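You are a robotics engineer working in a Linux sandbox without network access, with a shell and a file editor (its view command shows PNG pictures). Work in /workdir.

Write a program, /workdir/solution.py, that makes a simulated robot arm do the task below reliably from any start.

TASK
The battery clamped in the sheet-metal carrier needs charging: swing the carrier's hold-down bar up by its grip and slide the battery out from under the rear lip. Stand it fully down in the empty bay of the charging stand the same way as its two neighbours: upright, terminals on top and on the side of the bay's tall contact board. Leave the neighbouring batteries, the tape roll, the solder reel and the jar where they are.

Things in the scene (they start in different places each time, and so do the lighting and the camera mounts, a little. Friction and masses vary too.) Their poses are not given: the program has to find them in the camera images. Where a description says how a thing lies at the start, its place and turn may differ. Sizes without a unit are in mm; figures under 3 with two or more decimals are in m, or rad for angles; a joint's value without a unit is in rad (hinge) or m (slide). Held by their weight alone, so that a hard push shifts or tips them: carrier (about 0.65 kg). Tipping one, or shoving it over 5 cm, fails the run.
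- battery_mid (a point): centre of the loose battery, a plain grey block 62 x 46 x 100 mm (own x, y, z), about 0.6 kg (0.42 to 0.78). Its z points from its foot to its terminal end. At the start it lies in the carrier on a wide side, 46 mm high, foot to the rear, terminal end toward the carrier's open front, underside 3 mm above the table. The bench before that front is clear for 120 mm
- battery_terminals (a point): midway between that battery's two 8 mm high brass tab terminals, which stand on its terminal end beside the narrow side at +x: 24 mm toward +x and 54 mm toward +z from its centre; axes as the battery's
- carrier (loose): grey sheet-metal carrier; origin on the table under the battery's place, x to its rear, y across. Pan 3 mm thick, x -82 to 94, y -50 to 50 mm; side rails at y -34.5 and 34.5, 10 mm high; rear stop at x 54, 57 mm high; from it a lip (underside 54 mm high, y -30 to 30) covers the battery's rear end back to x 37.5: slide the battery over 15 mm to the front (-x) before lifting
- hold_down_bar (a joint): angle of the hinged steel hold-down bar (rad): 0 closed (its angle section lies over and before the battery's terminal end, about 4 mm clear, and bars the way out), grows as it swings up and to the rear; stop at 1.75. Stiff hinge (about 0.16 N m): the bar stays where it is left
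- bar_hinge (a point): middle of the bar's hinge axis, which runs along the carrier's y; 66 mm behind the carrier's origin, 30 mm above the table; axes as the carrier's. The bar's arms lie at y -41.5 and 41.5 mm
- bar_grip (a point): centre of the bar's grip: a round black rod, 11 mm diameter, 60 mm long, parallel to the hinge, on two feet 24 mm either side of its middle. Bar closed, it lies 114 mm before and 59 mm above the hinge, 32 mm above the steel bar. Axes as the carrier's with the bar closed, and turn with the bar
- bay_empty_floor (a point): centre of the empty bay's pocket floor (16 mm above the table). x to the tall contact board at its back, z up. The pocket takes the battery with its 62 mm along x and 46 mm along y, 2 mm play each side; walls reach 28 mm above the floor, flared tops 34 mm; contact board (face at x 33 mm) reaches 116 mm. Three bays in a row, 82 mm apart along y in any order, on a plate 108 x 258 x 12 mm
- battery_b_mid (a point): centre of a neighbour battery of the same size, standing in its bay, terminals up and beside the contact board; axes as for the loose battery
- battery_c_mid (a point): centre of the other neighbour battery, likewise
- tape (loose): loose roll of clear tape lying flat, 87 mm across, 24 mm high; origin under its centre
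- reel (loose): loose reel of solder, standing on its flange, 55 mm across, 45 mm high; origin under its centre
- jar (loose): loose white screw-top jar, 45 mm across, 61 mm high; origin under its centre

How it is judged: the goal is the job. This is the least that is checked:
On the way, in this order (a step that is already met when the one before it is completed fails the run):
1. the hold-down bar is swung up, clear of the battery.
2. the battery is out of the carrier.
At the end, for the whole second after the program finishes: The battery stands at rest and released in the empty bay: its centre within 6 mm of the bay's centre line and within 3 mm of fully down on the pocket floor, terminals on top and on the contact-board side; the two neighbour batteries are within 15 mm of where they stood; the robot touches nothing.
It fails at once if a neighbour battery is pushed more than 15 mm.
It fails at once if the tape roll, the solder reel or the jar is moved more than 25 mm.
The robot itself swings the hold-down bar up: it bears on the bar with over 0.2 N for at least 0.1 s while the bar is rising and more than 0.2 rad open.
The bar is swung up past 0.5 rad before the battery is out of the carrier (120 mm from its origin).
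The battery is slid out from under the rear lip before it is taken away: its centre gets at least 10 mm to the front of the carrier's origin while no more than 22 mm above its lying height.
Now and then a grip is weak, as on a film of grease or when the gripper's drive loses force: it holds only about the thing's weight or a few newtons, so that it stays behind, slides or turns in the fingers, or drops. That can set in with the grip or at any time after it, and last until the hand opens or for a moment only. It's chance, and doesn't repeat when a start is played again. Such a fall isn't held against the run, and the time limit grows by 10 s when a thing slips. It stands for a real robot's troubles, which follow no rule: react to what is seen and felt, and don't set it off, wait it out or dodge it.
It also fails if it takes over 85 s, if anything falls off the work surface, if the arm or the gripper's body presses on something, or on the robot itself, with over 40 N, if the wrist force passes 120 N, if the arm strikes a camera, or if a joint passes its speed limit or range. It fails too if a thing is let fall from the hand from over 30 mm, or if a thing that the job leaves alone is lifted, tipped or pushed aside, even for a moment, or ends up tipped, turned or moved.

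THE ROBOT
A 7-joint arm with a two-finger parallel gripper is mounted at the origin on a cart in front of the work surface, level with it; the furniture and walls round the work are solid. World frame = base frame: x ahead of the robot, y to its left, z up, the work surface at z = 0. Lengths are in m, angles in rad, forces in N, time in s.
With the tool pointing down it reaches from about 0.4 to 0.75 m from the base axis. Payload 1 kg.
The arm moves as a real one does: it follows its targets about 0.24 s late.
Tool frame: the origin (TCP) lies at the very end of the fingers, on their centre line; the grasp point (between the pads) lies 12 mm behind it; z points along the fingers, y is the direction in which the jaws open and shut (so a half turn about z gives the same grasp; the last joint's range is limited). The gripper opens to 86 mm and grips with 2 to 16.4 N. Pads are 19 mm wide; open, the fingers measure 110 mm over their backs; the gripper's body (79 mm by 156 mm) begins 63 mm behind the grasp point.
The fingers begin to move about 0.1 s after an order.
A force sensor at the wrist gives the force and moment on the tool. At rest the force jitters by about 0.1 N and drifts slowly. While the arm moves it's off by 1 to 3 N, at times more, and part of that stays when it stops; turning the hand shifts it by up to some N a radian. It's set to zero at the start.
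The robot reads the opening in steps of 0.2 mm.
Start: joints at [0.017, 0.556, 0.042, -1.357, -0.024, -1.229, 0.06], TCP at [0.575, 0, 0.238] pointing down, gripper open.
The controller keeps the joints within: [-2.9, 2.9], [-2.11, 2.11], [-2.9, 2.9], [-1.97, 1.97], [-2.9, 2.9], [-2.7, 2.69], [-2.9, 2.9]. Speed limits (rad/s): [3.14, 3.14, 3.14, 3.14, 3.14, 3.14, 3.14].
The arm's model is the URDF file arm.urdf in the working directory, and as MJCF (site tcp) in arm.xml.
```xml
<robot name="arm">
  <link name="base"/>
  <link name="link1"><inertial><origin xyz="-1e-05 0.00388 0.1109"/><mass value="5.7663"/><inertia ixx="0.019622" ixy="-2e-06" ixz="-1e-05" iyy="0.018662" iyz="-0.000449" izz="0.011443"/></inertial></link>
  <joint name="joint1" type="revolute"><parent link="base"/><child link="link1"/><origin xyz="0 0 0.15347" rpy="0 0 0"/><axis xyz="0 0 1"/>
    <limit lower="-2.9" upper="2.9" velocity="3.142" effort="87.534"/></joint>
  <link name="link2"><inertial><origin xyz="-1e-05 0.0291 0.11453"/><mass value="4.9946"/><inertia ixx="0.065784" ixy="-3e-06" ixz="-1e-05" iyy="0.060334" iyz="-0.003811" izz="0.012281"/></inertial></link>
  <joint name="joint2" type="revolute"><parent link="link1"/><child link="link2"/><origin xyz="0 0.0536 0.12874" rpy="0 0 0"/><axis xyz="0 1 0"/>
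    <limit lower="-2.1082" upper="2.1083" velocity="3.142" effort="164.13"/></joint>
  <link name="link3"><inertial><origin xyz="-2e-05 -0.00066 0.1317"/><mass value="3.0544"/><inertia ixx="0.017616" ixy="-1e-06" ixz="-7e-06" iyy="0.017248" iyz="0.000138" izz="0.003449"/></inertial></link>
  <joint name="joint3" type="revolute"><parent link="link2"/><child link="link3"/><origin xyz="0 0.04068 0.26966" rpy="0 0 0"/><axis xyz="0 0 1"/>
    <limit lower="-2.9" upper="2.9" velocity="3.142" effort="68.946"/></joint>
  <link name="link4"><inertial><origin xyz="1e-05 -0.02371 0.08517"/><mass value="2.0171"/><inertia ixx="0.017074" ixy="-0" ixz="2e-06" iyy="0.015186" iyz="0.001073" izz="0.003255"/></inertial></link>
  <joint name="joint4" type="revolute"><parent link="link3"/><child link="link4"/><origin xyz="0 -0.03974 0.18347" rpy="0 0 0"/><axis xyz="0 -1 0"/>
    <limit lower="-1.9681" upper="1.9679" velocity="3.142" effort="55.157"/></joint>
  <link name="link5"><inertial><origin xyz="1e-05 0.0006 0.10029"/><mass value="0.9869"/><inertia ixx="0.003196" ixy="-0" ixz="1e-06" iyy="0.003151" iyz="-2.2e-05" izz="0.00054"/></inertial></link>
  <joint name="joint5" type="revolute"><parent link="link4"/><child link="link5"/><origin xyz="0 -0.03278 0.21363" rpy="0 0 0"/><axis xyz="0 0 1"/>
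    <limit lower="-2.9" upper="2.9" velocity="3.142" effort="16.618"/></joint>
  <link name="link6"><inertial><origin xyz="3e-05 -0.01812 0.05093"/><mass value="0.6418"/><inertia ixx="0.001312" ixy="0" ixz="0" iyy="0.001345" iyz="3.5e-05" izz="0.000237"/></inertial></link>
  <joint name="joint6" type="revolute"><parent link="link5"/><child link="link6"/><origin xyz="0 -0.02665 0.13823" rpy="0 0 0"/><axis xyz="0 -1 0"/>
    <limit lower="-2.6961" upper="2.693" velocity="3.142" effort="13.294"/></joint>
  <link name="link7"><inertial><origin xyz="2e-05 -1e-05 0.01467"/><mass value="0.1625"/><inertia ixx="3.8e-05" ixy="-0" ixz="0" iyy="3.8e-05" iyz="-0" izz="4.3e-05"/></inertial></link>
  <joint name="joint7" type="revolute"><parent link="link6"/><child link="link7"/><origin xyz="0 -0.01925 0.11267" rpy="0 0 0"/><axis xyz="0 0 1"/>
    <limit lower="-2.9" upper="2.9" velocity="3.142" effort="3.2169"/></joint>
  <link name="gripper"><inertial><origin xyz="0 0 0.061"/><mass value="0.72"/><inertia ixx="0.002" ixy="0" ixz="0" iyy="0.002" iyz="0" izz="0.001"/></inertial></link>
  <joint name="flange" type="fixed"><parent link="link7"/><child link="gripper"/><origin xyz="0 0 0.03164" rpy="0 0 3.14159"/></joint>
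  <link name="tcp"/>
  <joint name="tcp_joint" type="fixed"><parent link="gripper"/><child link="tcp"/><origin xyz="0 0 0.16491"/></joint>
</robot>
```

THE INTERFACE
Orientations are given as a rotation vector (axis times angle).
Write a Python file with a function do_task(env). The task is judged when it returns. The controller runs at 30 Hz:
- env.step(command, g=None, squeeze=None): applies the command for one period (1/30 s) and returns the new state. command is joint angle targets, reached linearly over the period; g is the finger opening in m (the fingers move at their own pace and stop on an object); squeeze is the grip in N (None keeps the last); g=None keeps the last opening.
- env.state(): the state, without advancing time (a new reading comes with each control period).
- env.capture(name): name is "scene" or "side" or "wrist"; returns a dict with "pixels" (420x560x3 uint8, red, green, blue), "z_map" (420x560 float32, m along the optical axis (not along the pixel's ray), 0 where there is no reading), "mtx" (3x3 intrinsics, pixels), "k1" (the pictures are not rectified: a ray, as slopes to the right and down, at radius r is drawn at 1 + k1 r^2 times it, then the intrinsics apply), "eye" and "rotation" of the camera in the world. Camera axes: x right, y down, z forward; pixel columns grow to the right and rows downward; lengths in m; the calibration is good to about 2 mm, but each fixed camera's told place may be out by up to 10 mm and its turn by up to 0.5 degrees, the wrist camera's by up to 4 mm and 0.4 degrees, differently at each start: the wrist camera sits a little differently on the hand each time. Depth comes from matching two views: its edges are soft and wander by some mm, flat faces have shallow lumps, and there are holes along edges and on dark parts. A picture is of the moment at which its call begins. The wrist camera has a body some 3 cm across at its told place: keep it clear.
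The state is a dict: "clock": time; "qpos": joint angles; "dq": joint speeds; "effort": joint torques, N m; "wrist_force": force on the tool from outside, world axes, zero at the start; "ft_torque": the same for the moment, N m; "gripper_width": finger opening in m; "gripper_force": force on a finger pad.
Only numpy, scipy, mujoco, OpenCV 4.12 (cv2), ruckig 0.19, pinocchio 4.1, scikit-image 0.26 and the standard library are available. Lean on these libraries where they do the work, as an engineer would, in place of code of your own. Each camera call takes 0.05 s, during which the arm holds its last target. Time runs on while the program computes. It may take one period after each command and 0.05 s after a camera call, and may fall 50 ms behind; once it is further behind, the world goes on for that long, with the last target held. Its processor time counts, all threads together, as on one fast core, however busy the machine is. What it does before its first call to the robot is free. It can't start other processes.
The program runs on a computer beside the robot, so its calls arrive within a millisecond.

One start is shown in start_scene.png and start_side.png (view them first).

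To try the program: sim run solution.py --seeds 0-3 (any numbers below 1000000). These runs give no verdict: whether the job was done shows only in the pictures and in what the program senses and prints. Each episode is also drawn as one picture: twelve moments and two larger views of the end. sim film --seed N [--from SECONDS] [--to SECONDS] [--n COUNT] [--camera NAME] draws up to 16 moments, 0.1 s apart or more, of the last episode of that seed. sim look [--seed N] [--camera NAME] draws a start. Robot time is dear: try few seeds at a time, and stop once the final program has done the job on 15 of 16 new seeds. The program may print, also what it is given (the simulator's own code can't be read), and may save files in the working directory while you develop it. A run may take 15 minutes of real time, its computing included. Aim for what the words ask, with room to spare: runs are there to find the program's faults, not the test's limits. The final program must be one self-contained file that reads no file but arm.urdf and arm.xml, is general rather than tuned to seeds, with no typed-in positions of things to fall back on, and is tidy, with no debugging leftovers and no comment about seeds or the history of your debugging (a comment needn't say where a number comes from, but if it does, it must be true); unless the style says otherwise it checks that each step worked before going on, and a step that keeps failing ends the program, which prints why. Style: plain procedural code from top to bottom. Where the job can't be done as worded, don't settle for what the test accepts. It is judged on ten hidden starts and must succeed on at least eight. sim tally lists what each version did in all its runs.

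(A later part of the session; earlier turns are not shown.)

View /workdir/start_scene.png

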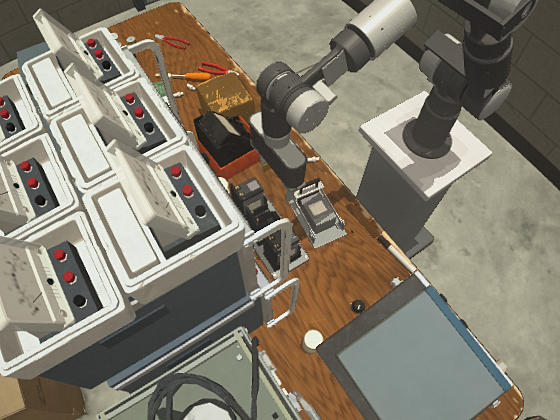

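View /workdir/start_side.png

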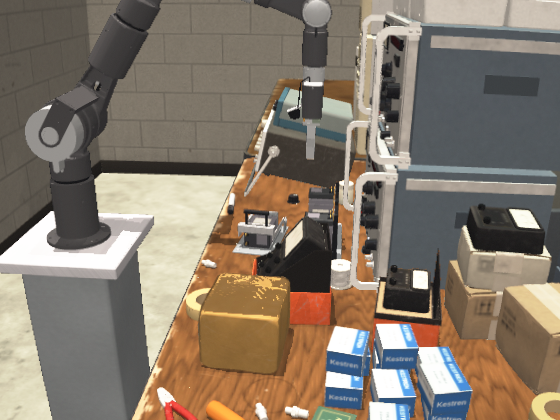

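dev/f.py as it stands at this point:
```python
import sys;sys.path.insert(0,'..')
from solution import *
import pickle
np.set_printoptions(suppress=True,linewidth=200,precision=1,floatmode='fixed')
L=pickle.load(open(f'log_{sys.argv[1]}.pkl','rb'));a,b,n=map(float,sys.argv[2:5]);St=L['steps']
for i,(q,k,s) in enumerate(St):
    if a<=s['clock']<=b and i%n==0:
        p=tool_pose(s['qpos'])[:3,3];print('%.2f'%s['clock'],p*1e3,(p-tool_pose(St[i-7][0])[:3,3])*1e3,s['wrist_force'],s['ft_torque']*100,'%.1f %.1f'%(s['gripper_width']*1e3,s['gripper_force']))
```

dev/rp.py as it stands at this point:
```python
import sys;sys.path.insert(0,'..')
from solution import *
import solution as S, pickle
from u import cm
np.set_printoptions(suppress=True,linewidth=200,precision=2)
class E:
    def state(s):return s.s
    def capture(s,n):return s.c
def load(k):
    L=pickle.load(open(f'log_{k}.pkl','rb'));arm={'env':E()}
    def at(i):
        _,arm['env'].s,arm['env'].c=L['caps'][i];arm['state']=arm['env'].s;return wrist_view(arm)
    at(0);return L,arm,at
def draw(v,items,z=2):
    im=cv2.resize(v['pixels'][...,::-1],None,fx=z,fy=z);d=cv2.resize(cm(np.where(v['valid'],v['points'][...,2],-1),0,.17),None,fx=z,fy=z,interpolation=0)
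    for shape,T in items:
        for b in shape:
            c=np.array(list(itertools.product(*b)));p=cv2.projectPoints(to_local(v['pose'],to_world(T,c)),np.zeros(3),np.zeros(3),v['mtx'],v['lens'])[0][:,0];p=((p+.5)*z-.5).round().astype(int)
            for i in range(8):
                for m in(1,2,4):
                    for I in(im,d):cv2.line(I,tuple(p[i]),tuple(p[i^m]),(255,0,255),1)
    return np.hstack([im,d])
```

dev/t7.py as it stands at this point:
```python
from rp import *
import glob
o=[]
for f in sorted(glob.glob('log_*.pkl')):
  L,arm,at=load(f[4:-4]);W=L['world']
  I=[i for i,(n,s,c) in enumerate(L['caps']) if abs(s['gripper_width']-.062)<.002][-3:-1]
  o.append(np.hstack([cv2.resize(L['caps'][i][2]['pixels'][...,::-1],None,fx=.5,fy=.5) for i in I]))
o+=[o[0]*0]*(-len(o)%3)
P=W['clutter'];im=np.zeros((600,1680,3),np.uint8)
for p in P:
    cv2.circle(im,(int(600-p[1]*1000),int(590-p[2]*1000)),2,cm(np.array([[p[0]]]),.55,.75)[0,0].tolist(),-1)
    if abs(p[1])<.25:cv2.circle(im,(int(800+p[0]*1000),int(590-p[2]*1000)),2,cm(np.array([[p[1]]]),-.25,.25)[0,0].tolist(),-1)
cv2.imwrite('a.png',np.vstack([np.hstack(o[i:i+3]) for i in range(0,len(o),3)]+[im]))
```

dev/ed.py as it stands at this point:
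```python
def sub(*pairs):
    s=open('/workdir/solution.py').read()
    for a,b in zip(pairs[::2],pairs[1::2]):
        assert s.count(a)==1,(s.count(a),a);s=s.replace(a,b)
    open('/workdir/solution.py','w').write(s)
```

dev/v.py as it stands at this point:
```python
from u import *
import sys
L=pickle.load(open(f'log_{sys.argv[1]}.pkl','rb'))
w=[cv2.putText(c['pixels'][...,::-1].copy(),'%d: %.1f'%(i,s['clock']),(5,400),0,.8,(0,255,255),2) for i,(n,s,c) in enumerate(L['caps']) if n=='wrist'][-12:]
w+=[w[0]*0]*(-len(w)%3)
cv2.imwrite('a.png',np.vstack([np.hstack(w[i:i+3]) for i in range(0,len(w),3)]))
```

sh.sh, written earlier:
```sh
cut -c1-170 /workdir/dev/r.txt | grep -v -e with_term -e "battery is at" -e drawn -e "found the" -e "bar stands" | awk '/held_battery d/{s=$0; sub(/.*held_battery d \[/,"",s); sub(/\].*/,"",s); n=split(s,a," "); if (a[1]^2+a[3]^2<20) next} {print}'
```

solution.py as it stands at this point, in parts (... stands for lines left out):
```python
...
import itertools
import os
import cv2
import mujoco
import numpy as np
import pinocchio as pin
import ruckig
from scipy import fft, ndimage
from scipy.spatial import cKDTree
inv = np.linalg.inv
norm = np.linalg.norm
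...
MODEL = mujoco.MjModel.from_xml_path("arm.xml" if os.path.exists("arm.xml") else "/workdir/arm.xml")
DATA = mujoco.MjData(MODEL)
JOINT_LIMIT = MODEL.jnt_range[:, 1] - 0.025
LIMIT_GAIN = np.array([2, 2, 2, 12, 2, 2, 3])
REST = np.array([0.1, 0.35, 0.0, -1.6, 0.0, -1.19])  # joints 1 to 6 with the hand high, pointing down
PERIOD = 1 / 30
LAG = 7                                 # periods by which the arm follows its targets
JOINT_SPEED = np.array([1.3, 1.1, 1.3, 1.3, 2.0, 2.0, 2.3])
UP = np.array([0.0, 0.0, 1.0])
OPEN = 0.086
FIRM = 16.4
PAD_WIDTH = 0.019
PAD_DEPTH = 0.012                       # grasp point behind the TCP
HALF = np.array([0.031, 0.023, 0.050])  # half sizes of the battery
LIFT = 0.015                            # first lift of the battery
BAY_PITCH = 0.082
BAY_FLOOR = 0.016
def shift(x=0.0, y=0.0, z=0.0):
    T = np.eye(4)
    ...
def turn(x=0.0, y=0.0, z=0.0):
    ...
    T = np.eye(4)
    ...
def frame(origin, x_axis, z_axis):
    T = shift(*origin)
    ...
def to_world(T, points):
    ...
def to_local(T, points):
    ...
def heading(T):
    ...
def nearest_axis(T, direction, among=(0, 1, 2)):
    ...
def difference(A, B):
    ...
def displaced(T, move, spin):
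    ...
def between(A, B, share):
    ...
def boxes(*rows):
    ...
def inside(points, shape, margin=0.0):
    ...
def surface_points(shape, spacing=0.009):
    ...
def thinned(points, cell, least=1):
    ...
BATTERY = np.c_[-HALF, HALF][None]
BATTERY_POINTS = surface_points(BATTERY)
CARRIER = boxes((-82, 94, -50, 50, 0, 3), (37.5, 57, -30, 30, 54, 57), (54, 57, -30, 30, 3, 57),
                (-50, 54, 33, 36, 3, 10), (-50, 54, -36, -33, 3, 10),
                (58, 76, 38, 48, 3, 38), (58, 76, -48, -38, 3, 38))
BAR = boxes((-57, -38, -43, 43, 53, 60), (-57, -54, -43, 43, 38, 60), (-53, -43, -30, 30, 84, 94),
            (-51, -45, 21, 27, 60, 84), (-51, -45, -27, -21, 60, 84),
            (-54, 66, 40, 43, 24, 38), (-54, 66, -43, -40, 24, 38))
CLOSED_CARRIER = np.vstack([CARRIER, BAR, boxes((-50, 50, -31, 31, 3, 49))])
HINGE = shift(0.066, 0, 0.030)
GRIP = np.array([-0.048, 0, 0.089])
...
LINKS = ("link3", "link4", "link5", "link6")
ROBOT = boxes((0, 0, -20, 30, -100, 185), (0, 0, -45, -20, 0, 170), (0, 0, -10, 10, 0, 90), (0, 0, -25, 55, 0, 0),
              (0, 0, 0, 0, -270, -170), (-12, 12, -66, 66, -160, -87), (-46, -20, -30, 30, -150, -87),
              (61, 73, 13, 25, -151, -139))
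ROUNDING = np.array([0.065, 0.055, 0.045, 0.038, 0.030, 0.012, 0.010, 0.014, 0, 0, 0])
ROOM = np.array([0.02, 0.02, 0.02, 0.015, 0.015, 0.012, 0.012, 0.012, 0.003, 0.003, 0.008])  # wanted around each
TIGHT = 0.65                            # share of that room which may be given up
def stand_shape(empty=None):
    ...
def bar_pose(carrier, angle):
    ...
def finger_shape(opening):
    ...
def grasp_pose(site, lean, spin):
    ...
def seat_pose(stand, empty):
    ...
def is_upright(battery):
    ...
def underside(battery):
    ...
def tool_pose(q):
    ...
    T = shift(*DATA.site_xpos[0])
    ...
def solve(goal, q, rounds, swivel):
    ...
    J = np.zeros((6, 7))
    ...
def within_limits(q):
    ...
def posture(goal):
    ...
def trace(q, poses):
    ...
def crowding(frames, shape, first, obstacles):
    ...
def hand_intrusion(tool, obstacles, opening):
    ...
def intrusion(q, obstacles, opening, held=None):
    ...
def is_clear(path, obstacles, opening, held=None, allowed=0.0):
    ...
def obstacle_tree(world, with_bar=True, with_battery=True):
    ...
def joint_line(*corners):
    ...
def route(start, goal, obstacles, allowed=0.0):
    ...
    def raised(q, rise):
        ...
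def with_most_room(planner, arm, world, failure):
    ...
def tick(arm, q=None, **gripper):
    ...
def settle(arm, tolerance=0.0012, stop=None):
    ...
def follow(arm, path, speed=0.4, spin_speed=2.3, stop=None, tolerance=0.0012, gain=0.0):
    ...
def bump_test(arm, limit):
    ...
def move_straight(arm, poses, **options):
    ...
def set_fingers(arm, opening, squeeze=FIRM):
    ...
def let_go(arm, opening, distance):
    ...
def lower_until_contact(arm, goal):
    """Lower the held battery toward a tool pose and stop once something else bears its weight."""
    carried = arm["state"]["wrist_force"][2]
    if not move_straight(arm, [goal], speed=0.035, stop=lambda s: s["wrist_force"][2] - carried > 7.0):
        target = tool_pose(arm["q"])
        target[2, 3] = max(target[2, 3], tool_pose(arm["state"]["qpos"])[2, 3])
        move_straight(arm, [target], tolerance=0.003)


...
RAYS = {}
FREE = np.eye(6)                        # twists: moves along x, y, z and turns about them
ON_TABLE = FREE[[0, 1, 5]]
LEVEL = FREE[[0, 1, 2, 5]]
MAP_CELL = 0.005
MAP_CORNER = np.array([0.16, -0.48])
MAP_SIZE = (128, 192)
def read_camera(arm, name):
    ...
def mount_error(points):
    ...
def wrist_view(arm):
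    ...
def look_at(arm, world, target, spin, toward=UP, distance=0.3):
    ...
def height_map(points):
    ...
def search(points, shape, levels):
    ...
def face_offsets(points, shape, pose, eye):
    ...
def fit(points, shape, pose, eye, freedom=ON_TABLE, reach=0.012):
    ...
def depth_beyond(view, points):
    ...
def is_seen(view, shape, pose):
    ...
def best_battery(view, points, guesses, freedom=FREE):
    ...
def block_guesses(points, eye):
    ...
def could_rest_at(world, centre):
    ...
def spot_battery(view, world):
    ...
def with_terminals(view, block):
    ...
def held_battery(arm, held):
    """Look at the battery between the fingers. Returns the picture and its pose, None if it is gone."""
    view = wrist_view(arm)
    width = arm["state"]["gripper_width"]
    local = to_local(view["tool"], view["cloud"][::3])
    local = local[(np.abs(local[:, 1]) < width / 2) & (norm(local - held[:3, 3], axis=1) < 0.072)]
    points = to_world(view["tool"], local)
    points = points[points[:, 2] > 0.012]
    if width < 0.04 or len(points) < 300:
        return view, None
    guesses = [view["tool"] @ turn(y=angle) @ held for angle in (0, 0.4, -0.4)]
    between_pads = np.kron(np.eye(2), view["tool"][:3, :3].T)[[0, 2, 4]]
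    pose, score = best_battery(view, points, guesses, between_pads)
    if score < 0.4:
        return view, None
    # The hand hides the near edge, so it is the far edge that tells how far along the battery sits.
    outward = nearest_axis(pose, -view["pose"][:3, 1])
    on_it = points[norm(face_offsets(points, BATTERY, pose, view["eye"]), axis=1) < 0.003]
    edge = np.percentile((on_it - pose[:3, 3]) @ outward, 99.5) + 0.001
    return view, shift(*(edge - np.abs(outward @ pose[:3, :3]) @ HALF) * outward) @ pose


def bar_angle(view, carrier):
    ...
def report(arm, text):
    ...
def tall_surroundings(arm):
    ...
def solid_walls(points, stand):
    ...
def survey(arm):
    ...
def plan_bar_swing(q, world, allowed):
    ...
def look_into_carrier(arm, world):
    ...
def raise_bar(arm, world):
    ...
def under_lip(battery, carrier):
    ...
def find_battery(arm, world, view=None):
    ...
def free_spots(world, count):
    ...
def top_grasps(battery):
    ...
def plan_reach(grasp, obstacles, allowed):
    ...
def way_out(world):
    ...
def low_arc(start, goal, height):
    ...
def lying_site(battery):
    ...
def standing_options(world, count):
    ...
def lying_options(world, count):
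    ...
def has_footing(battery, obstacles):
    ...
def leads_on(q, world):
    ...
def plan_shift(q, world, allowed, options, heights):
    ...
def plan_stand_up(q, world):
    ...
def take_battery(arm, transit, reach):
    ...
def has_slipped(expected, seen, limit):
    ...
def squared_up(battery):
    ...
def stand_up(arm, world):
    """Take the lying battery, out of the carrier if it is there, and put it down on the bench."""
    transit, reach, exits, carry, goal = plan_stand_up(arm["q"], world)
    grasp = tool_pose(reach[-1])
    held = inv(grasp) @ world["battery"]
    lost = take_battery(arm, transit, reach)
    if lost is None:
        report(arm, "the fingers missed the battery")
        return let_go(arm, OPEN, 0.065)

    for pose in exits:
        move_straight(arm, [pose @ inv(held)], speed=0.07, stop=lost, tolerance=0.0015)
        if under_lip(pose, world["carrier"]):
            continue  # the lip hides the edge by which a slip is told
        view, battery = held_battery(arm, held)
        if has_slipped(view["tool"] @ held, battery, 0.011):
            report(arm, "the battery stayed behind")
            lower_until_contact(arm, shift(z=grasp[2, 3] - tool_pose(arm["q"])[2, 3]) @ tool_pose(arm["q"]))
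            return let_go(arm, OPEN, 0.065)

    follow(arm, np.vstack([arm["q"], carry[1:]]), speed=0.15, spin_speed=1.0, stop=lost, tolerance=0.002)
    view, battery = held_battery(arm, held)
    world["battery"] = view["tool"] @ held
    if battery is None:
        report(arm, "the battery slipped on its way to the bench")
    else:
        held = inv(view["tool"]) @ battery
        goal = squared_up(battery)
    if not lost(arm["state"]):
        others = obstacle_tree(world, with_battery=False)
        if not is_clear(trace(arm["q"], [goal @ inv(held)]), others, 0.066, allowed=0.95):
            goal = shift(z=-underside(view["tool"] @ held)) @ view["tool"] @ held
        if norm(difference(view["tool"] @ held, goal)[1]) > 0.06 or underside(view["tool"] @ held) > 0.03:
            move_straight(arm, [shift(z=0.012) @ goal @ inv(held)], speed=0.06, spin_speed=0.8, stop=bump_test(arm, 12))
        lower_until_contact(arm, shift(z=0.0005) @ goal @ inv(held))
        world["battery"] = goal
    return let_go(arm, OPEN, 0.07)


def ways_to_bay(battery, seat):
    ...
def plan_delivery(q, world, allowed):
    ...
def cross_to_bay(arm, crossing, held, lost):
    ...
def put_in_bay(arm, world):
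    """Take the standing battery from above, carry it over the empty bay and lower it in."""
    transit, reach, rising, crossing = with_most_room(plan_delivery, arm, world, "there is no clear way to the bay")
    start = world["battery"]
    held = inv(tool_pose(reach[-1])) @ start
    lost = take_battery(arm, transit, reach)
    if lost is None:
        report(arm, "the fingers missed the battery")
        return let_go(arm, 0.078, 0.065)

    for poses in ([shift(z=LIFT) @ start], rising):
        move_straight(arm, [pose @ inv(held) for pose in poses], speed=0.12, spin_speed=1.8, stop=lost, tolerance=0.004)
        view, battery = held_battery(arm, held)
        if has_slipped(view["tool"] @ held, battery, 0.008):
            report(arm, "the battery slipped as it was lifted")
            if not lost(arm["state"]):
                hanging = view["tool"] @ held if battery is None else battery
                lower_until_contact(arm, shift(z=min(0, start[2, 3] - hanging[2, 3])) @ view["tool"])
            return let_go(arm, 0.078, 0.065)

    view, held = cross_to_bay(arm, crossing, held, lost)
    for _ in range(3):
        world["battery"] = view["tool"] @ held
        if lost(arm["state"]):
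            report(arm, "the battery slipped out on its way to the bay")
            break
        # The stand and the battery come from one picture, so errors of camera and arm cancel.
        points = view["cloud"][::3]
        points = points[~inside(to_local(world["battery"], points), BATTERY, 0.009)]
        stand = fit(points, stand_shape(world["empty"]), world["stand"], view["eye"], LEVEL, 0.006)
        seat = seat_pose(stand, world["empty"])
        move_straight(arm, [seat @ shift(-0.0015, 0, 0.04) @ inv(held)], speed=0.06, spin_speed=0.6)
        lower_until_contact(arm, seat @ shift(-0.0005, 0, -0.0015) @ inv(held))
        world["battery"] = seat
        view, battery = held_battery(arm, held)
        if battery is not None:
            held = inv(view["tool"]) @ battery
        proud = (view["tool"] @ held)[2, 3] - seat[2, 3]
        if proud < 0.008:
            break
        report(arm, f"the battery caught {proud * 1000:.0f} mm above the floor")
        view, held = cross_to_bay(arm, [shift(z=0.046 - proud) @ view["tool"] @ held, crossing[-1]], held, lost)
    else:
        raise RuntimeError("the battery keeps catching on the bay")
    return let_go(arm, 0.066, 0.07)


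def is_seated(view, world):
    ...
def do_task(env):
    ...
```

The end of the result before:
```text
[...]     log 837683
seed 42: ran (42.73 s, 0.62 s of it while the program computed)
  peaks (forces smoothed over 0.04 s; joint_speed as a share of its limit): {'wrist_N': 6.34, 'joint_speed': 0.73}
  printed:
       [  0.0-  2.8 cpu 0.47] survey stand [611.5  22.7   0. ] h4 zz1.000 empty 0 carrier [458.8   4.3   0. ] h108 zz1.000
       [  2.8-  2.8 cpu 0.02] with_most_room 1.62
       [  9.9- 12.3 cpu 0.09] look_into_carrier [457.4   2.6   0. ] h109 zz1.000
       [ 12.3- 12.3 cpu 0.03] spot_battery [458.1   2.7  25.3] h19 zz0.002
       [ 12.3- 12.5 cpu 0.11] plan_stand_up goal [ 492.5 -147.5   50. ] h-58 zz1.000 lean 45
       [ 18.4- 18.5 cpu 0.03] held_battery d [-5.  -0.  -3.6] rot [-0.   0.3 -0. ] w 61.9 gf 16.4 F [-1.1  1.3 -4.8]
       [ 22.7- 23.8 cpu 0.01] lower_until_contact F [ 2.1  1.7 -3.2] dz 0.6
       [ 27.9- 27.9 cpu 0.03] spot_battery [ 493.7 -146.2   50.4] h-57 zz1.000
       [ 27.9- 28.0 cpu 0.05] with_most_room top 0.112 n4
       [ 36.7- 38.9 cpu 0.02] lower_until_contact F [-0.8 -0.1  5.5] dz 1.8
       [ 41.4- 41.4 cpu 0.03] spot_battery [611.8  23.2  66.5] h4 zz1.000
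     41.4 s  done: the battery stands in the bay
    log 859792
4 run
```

```bash
cd /workdir/dev; python3 f.py 851571 38.6 40.7 2; echo; python3 f.py 851571 42.4 45 4; cat > t7.py <<'E'
from rp import *
o=[]
for k,ts,held in ((859792,[18.4],inv(grasp_pose(shift(-.001,0,.005),-.79,0))@frame([0,0,0],[0,1,0],[-1,0,0])),(837683,[21.5],inv(grasp_pose(shift(-.001,0,.005),-.79,0))@frame([0,0,0],[0,1,0],[-1,0,0])),(851571,[37.9],inv(top_grasps(np.eye(4))[0]))):
 L,arm,at=load(k);W=L['world']
 for i,(n,s,c) in enumerate(L['caps']):
  if min(abs(s['clock']-np.array(ts)))<.15:
    at(i);v,b=held_battery(arm,held)
    o.append(draw(v,[(BATTERY,b),(stand_shape(W['empty'])[[0,11,6,10]],W['stand'])])[250:])
cv2.imwrite('a.png',np.vstack(o))
E
python3 t7.py
```

View /workdir/dev/a.png

```text
38.65 [606.0 188.8 114.3] [-0.6 -0.2  0.0] [ 0.0  0.4 -5.9] [ 3.5 33.1 -1.4] 45.9 16.4
38.72 [606.9 187.7 114.2] [-1.0 -1.2 -0.0] [-0.4 -0.0 -5.6] [ 1.3 38.5 -1.4] 45.9 16.4
38.78 [607.3 187.1 113.9] [-1.2 -1.7 -0.3] [-0.2 -0.2 -5.9] [ 3.7 42.8 -1.3] 45.9 16.4
38.85 [607.9 187.0 114.0] [-0.7 -1.8 -0.2] [-0.2 -0.0 -6.3] [ 4.3 40.7 -0.8] 45.9 16.4
38.92 [608.4 187.1 114.3] [-0.2 -1.6  0.1] [ 0.1  0.1 -6.2] [ 3.3 38.4 -0.8] 45.9 16.4
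38.98 [608.5 187.7 114.3] [-0.1 -1.0  0.1] [-0.2  0.2 -6.3] [ 5.5 40.2 -0.9] 45.9 16.4
39.05 [608.4 188.3 114.2] [-0.2 -0.5  0.0] [-0.2  0.4 -6.3] [ 6.8 42.3 -0.3] 45.9 16.4
39.12 [608.4 188.5 114.2] [-0.1 -0.3 -0.0] [-0.3  0.2 -6.3] [ 5.0 42.1 -0.1] 45.9 16.4
39.18 [608.5 188.4 114.2] [-0.1 -0.4 -0.0] [-0.6  0.3 -6.2] [ 3.3 40.5  0.2] 45.9 16.4
39.25 [608.6 188.4 114.2] [ 0.0 -0.4 -0.0] [-0.4  0.0 -6.0] [ 3.6 40.5 -0.4] 45.9 16.4
39.32 [608.5 188.4 113.9] [-0.0 -0.4 -0.2] [-0.2  0.1 -6.2] [ 4.2 40.8 -1.0] 45.9 16.4
39.38 [608.4 188.4 113.4] [-0.2 -0.4 -0.5] [-0.4  0.6 -6.4] [ 4.6 40.8 -1.0] 45.9 16.4
39.45 [608.4 188.4 112.4] [-0.2 -0.4 -0.7] [-0.7 -0.5 -6.3] [ 1.0 42.4 -2.0] 45.9 16.4
39.52 [609.1 188.9 111.2] [ 0.4  0.1 -0.6] [-1.0 -0.0 -6.2] [ 2.8 40.4 -0.8] 45.9 16.4
39.58 [609.8 189.7 109.8] [ 1.1  0.9 -0.2] [-0.1  0.4 -6.3] [ 4.9 40.0 -0.7] 45.9 16.4
39.65 [610.3 190.2 108.0] [1.6 1.4 0.2] [-0.6  0.6 -6.6] [ 5.1 43.2  0.1] 45.9 16.4
39.72 [611.0 190.5 106.1] [2.2 1.7 0.5] [-0.5  0.1 -6.2] [ 0.3 41.3 -1.0] 45.9 16.4
39.78 [611.2 190.6 103.9] [2.4 1.8 0.7] [-1.1  0.9 -6.0] [ 7.5 40.2 -0.7] 45.9 16.4
39.85 [611.3 190.0 102.2] [2.4 1.3 1.3] [-2.5  1.4 -1.5] [33.5 69.7  7.0] 45.9 16.4
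39.92 [611.6 189.9 101.9] [2.6 1.1 3.4] [-5.3  0.4  7.3] [27.9 90.6  5.2] 45.9 16.4
39.98 [610.8 189.5  97.3] [1.7 0.8 1.1] [-0.7  0.7 -6.3] [ 8.5 34.9  1.6] 45.9 16.4
40.05 [608.0 188.1  92.2] [-1.1 -0.6 -1.7] [-1.1 -0.7 -7.6] [-0.7 52.6 -2.6] 45.9 16.4
40.12 [607.8 187.9  91.5] [-1.4 -0.9 -0.1] [-0.5  0.2 -6.3] [ 0.6 52.6 -1.1] 45.9 16.4
40.18 [608.9 188.5  92.6] [-0.3 -0.2  0.9] [ 0.0  0.8 -5.4] [ 4.6 33.3 -0.6] 45.9 16.4
40.25 [608.2 188.6  92.2] [-1.0 -0.1 -1.0] [ 0.3  1.4 -6.5] [10.3 30.2  0.3] 45.9 16.4
40.32 [607.2 188.2  91.8] [-2.0 -0.6 -4.8] [ 1.8  0.4 -7.2] [ 5.0 -4.4  3.2] 45.9 16.4
40.38 [607.1 187.4  94.0] [-2.0 -1.3 -6.0] [ 2.1  0.4 -6.8] [-3.1 -2.8  2.2] 45.9 16.4
40.45 [607.3 187.4  96.7] [-1.9 -1.3 -5.1] [ 0.5 -0.1 -5.8] [ 0.3 21.8 -0.4] 45.9 16.4
40.52 [607.3 188.1  98.3] [-1.8 -0.6 -3.8] [-0.4  0.0 -6.9] [ 5.4 28.9  0.7] 45.9 16.4
40.58 [607.4 188.3  99.3] [-1.8 -0.4 -2.8] [-0.4  0.4 -5.8] [ 6.1 39.6  0.2] 45.9 16.4
40.70 [607.9 188.0 100.5] [-1.2 -0.7 -1.6] [-0.2 -0.1 -6.0] [ 2.1 38.8 -1.7] 45.9 16.4

42.42 [606.4 188.7 115.2] [-0.7 -0.3  1.0] [-0.2 -0.2 -5.7] [ 1.8 41.4 -1.6] 45.9 16.4
42.55 [607.2 188.7 114.8] [ 0.0 -0.3  0.6] [-0.4  0.6 -6.3] [ 6.2 41.3 -0.8] 45.9 16.4
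42.68 [607.5 188.2 114.6] [ 0.3 -0.8  0.3] [-0.4 -0.1 -5.8] [ 2.1 40.6 -1.5] 45.9 16.4
42.82 [607.4 188.1 113.9] [ 0.2 -0.8 -0.1] [-0.5  0.7 -5.8] [ 4.0 40.9 -0.6] 45.9 16.4
42.95 [607.2 188.0 112.0] [-0.0 -0.9 -0.5] [-0.5  0.2 -5.8] [ 2.3 44.1 -2.1] 45.9 16.4
43.08 [609.0 189.3 109.3] [1.6 0.3 0.3] [-0.3  0.8 -5.7] [ 4.9 38.6 -0.2] 45.9 16.4
43.22 [610.0 190.1 105.4] [2.6 1.1 1.0] [ 0.2  0.6 -5.9] [ 5.0 35.5 -0.8] 45.9 16.4
43.35 [610.0 189.8 101.3] [2.5 0.8 1.6] [ 0.4 -0.9 -5.1] [-14.1  25.8   1.5] 45.9 16.4
43.48 [607.2 188.7  93.8] [-0.4 -0.2 -1.2] [-1.1 -0.9 -7.4] [-7.1 32.6  1.0] 45.9 16.4
43.62 [608.0 189.5  90.0] [ 0.2  0.6 -0.4] [ 0.3  0.9 -5.6] [ 6.4 38.2  0.3] 45.9 16.4
43.75 [607.7 189.3  85.3] [-0.1  0.4 -0.5] [-0.2  0.4 -6.5] [ 3.4 42.2 -1.7] 45.9 16.4
43.88 [608.0 189.2  80.8] [ 0.0  0.3 -0.3] [-0.1 -0.1 -5.9] [ 4.4 39.9 -0.5] 45.9 16.4
44.02 [608.0 189.2  76.7] [-0.1  0.3  0.1] [-1.1 -0.1 -6.8] [ 4.8 40.5 -1.2] 45.9 16.4
44.15 [608.1 189.0  74.5] [-0.1  0.1  0.8] [-1.2  0.0 -4.9] [ 4.4 51.4 -1.5] 45.9 16.4
44.28 [609.1 189.2  74.4] [0.9 0.4 1.6] [-1.0  0.4 -2.9] [10.1 44.7  1.3] 45.9 16.4
44.42 [609.2 189.2  74.4] [1.0 0.4 1.7] [-2.0 -0.1 -1.3] [ 9.4 49.6  1.5] 45.9 16.4
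44.55 [609.3 189.2  74.4] [1.1 0.4 1.7] [-2.3  0.1  1.1] [12.4 46.2  0.3] 45.9 16.4
44.68 [609.3 189.2  74.4] [1.1 0.3 1.6] [-2.9  0.3  3.3] [15.5 48.5  0.4] 45.9 16.4
44.82 [609.3 189.2  74.4] [1.1 0.3 1.6] [-2.9  0.2  3.7] [16.5 46.9  1.0] 45.9 16.4
45.00 [609.3 189.2  74.4] [1.1 0.4 0.6] [-2.7  0.5  3.4] [17.5 43.2  2.0] 45.9 16.4
```

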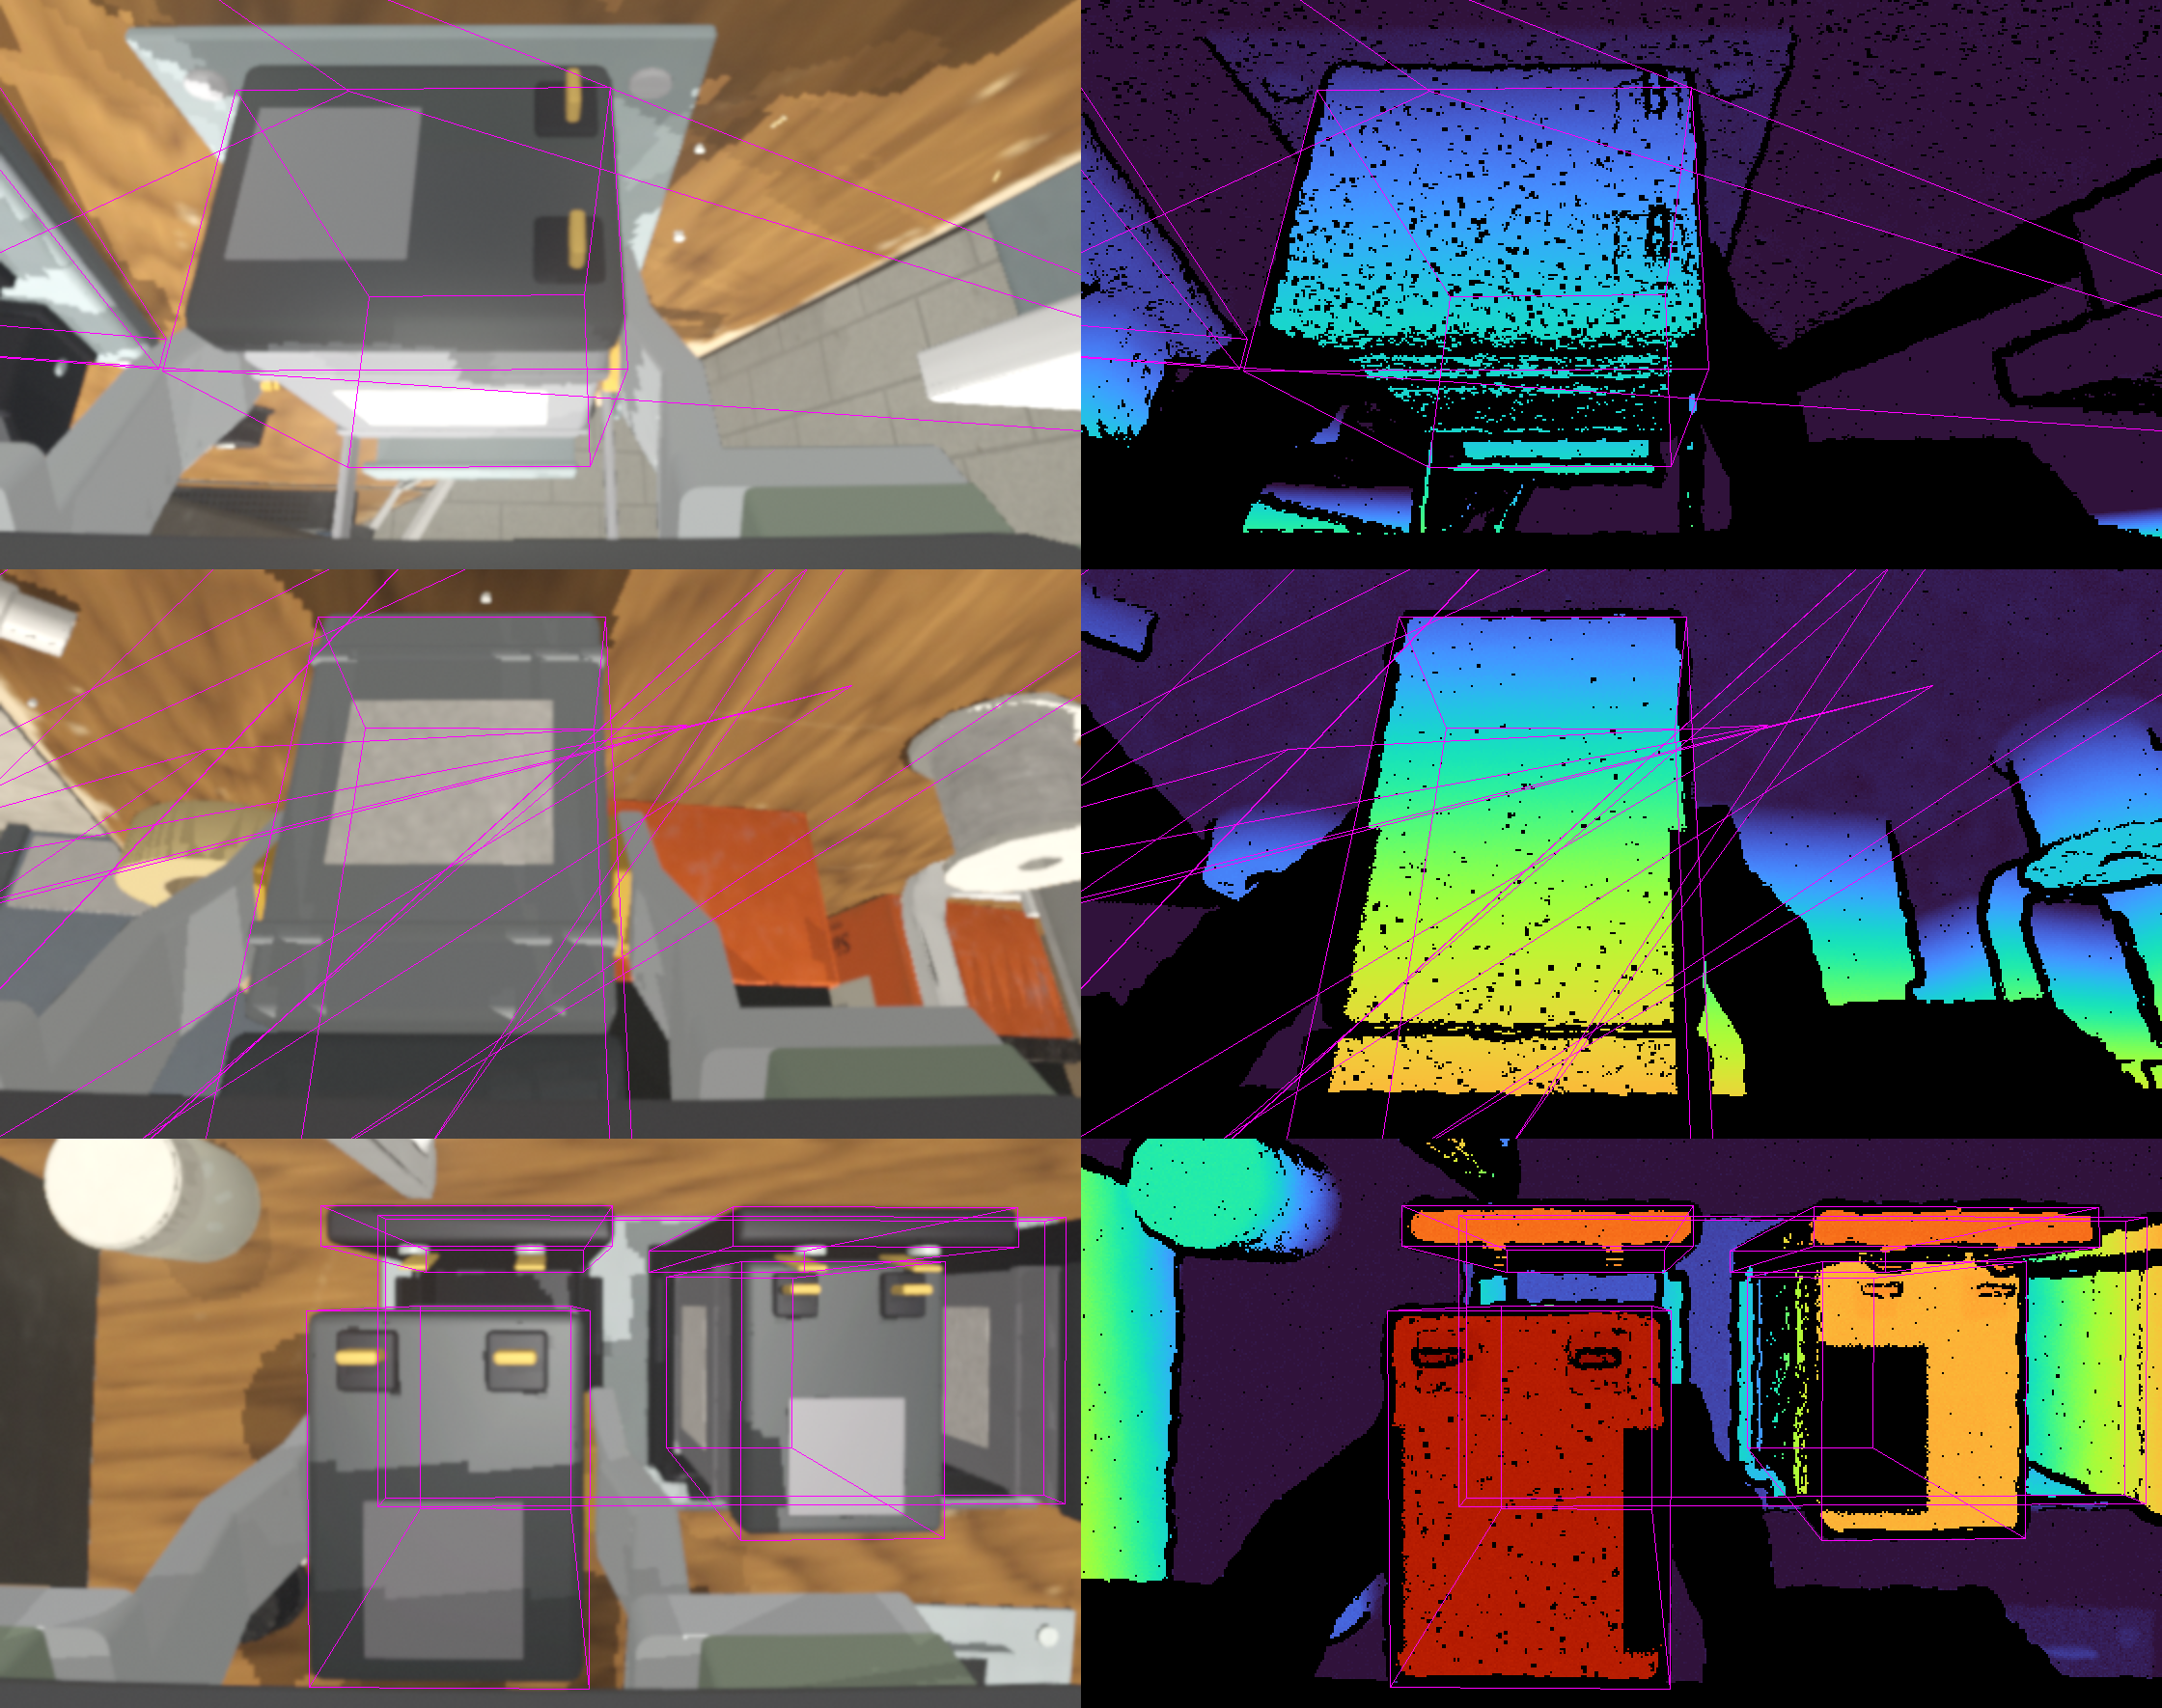

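```bash
cd /workdir/dev; python3 - <<'E'
from ed import sub
sub('points[points[:, 2] > 0.012]','points[points[:, 2] > 0.007]','speed=0.035, stop','speed=0.035, gain=0.08, stop','shift(z=0.0005) @ goal','shift(z=0.001) @ goal','shift(-0.0005, 0, -0.0015)','shift(-0.001, 0, -0.001)')
E
cat > mkf.py <<'E'
# fault-injection build: loosens the grip for the rest of one grasp, DELAY s into a phase
import sys
exec(open('/workdir/dev/mk.py').read())
phase,delay=sys.argv[1],float(sys.argv[2])
src+='''
_F={'t':None,'done':False}
_fo=follow
def follow(arm,path,**k):
    if _F['t'] is None and k.get('spin_speed')==%r:_F['t']=_env.state()['clock']+%r;print('   INJECT at',round(_F['t'],1))
    return _fo(arm,path,**k)
_st=_E.step
def _step(s,q,**k):
    if _F['t'] and not _F['done'] and s.e.state()['clock']>_F['t']:
        if k.get('g'):_F['done']=True
        else:k['squeeze']=2.0
    return _st(s,q,**k)
_E.step=_step
'''%({'stand':1.0,'turn':1.8,'cross':1.6}[phase],delay)
open('/workdir/dev/flt.py','w').write(src)
E
cd ..; : > dev/r.txt; for a in "stand 1.0 43" "cross 0.7 44" "cross 1.3 45" "turn 1.8 46"; do set -- $a; python3 dev/mkf.py $1 $2; sim run dev/flt.py --seeds $3 >> dev/r.txt; done; sh dev/sh.sh
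```

```text
seed 43: ran (54.71 s, 1.27 s of it while the program computed)
  peaks (forces smoothed over 0.04 s; joint_speed as a share of its limit): {'wrist_N': 7.2, 'joint_speed': 0.73}
  printed:
       [  0.0-  2.8 cpu 0.40] survey stand [611.7 -26.2   0. ] h2 zz1.000 empty 1 carrier [429.6  70.3   0. ] h115 zz1.000
       [  2.8-  2.8 cpu 0.02] with_most_room 1.62
       [ 10.0- 12.4 cpu 0.07] look_into_carrier [430.6  70.2   0. ] h116 zz1.000
       [ 12.4- 12.4 cpu 0.03] spot_battery [429.9  69.7  22.7] h-153 zz0.001
       [ 12.4- 12.8 cpu 0.24] plan_stand_up goal [502.5 -47.5  50. ] h-171 zz1.000 lean 45
       INJECT at 19.6
       [ 19.8- 19.9 cpu 0.02] held_battery d [-1.8  0.  47.7] rot [ 0.  42.9 -0. ] w 47.4 gf 0.0 F [-1.7 -1.9 -0.7]
       [ 22.9- 22.9 cpu 0.03] spot_battery [470.6 -21.9  22.8] h-161 zz0.043
       [ 27.4- 27.8 cpu 0.28] plan_stand_up goal [382.5 -52.5  50. ] h130 zz1.000 lean 30
       [ 34.8- 36.4 cpu 0.01] lower_until_contact F [-2.5  2.   6.6] dz 3.9
       [ 39.8- 39.8 cpu 0.02] spot_battery [384.6 -51.7  49.4] h-49 zz1.000
       [ 39.8- 39.8 cpu 0.03] with_most_room top 0.112 n1
       [ 48.2- 50.8 cpu 0.03] lower_until_contact F [-2.3  0.1  4.1] dz 1.1
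       [ 53.3- 53.3 cpu 0.03] spot_battery [608.3  54.9  65.4] h2 zz1.000
     53.3 s  done: the battery stands in the bay
    log 864174
1 run
seed 44: ran (59.14 s, 0.82 s of it while the program computed)
  peaks (forces smoothed over 0.04 s; joint_speed as a share of its limit): {'wrist_N': 8.23, 'joint_speed': 0.73}
  printed:
       [  0.0-  3.5 cpu 0.47] survey stand [589.6 120.2   0. ] h-2 zz1.000 empty -1 carrier [448.8 -47.2   0. ] h100 zz1.000
       [  3.5-  3.5 cpu 0.02] with_most_room 1.62
       [ 11.2- 13.6 cpu 0.09] look_into_carrier [451.  -50.2   0. ] h100 zz1.000
       [ 13.6- 13.6 cpu 0.03] spot_battery [449.4 -50.5  25.1] h-170 zz0.002
       [ 13.7- 13.9 cpu 0.16] plan_stand_up goal [ 392.5 -197.5   50. ] h138 zz1.000 lean 35
       [ 22.4- 24.3 cpu 0.01] lower_until_contact F [0.5 3.9 5.1] dz 1.7
       [ 27.6- 27.6 cpu 0.03] spot_battery [ 393.6 -197.4   49.8] h140 zz1.000
       [ 27.7- 27.7 cpu 0.02] with_most_room top 0.112 n4
       [ 31.1- 31.1 cpu 0.04] held_battery d [-4.3 -0.  11.6] rot [-0.   0.1  0. ] w 45.9 gf 16.4 F [-2.6 -3.1 -2.1]
     31.1 s  the battery slipped as it was lifted
       [ 31.1- 32.7 cpu 0.01] lower_until_contact F [ 0.4 -2.6  3.1] dz 0.1
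       [ 35.1- 35.1 cpu 0.02] spot_battery [ 393.  -198.8   49.9] h140 zz1.000
       [ 35.1- 35.1 cpu 0.02] with_most_room top 0.112 n4
       INJECT at 41.8
       [ 42.5- 42.5 cpu 0.02] held_battery NONE
     42.5 s  the battery slipped out on its way to the bay
       [ 45.1- 45.1 cpu 0.03] spot_battery [ 424.6 -147.8   51.9] h-169 zz0.995
       [ 45.2- 45.2 cpu 0.02] with_most_room top 0.112 n4
       [ 53.5- 55.3 cpu 0.02] lower_until_contact F [-0.8 -0.4 -2.8] dz 1.1
       [ 57.7- 57.7 cpu 0.02] spot_battery [587.   38.1  66. ] h-2 zz1.000
     57.8 s  done: the battery stands in the bay
    log 858294
1 run
seed 45: ran (52.66 s, 0.88 s of it while the program computed)
  peaks (forces smoothed over 0.04 s; joint_speed as a share of its limit): {'wrist_N': 6.95, 'joint_speed': 0.73}
  printed:
       [  0.0-  2.8 cpu 0.44] survey stand [616.3  43.    0. ] h-2 zz1.000 empty 0 carrier [447.2 -17.6   0. ] h101 zz1.000
       [  2.8-  2.8 cpu 0.02] with_most_room 1.62
       [ 10.0- 12.4 cpu 0.08] look_into_carrier [446.4 -16.3   0. ] h102 zz1.000
       [ 12.4- 12.4 cpu 0.03] spot_battery [443.6 -16.8  26.1] h12 zz-0.001
       [ 12.4- 12.7 cpu 0.21] plan_stand_up goal [ 467.5 -157.5   50. ] h157 zz1.000 lean 45
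       [ 21.1- 22.4 cpu 0.01] lower_until_contact F [-1.4  1.6 -6.5] dz 0.6
       [ 25.8- 25.8 cpu 0.03] spot_battery [ 465.9 -158.2   50.2] h157 zz1.000
       [ 25.8- 25.9 cpu 0.05] with_most_room top 0.112 n4
       INJECT at 33.6
       [ 34.2- 34.3 cpu 0.02] held_battery NONE
     34.3 s  the battery slipped out on its way to the bay
       [ 36.8- 36.8 cpu 0.02] spot_battery [525.    6.2  51.6] h172 zz0.999
       [ 36.9- 36.9 cpu 0.03] with_most_room top 0.112 n4
       [ 45.2- 47.6 cpu 0.02] lower_until_contact F [-6.1 -1.3  3.6] dz 1.2
       [ 51.2- 51.2 cpu 0.03] spot_battery [616.6  41.   66.2] h-1 zz1.000
     51.3 s  done: the battery stands in the bay
    log 828570
1 run
seed 46: ran (48.94 s, 0.82 s of it while the program computed)
  peaks (forces smoothed over 0.04 s; joint_speed as a share of its limit): {'wrist_N': 7.82, 'joint_speed': 0.73}
  printed:
       [  0.0-  2.9 cpu 0.41] survey stand [616.    9.3   0. ] h2 zz1.000 empty 0 carrier [472.4 120.6   0. ] h79 zz1.000
       [  2.9-  2.9 cpu 0.06] with_most_room 1.45
       [  9.8- 12.2 cpu 0.06] look_into_carrier [471.8 123.4   0. ] h78 zz1.000
       [ 12.2- 12.2 cpu 0.03] spot_battery [472.8 122.8  23.2] h169 zz0.001
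       [ 12.3- 12.4 cpu 0.13] plan_stand_up goal [422.5 -27.5  50. ] h-157 zz1.000 lean 45
       [ 21.2- 22.7 cpu 0.01] lower_until_contact F [-1.1 -0.2  7.9] dz 3.9
       [ 27.3- 27.3 cpu 0.02] spot_battery [423.8 -24.   49.8] h-156 zz1.000
       [ 27.4- 27.4 cpu 0.04] with_most_room top 0.112 n1
       INJECT at 31.9
       [ 32.4- 32.4 cpu 0.02] held_battery NONE
     32.4 s  the battery slipped out on its way to the bay
       [ 35.0- 35.0 cpu 0.02] spot_battery [437.7 -18.1  49.8] h25 zz1.000
       [ 35.1- 35.2 cpu 0.04] with_most_room top 0.112 n1
       [ 43.3- 45.1 cpu 0.02] lower_until_contact F [-0.8 -0.4  0.2] dz 1.2
       [ 47.5- 47.5 cpu 0.03] spot_battery [616.    9.3  65.8] h2 zz1.000
     47.6 s  done: the battery stands in the bay
    log 868748
1 run
```

```bash
cd /workdir/dev; grep -A24 "seed 43" r.txt | grep -e with_t; python3 v.py 864174; python3 - <<'E'
from rp import *
L,arm,at=load(864174);W=L['world'];print(np.array(free_spots(W,8)),W['from_edge'][44:56,85])
cv2.imwrite('a.png',np.hstack([c['pixels'][...,::-1] for n,s,c in L['caps'] if 22<s['clock']<28]))
E
```

View /workdir/dev/a.png

```text
       [ 12.4- 12.4 cpu 0.01] with_terminals [65, 0, 0, 0]
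       [ 22.9- 22.9 cpu 0.01] with_terminals [0, 84, 33, 0]
       [ 25.0- 25.0 cpu 0.01] with_terminals [0, 0, 0, 0]
       [ 27.4- 27.4 cpu 0.01] with_terminals [0, 76, 3, 0]
       [ 13.6- 13.7 cpu 0.01] with_terminals [66, 0, 0, 0]
       [ 27.6- 27.6 cpu 0.01] with_terminals [128, 0, 0, 0]
[[ 0.53  0.18]
 [ 0.56  0.18]
 [ 0.51  0.21]
 [ 0.44  0.26]
 [ 0.6   0.18]
 [ 0.5  -0.05]
 [ 0.47  0.23]
 [ 0.43 -0.08]] [0.09 0.09 0.1  0.1  0.1  0.11 0.11 0.12 0.12 0.12 0.13 0.13]
```

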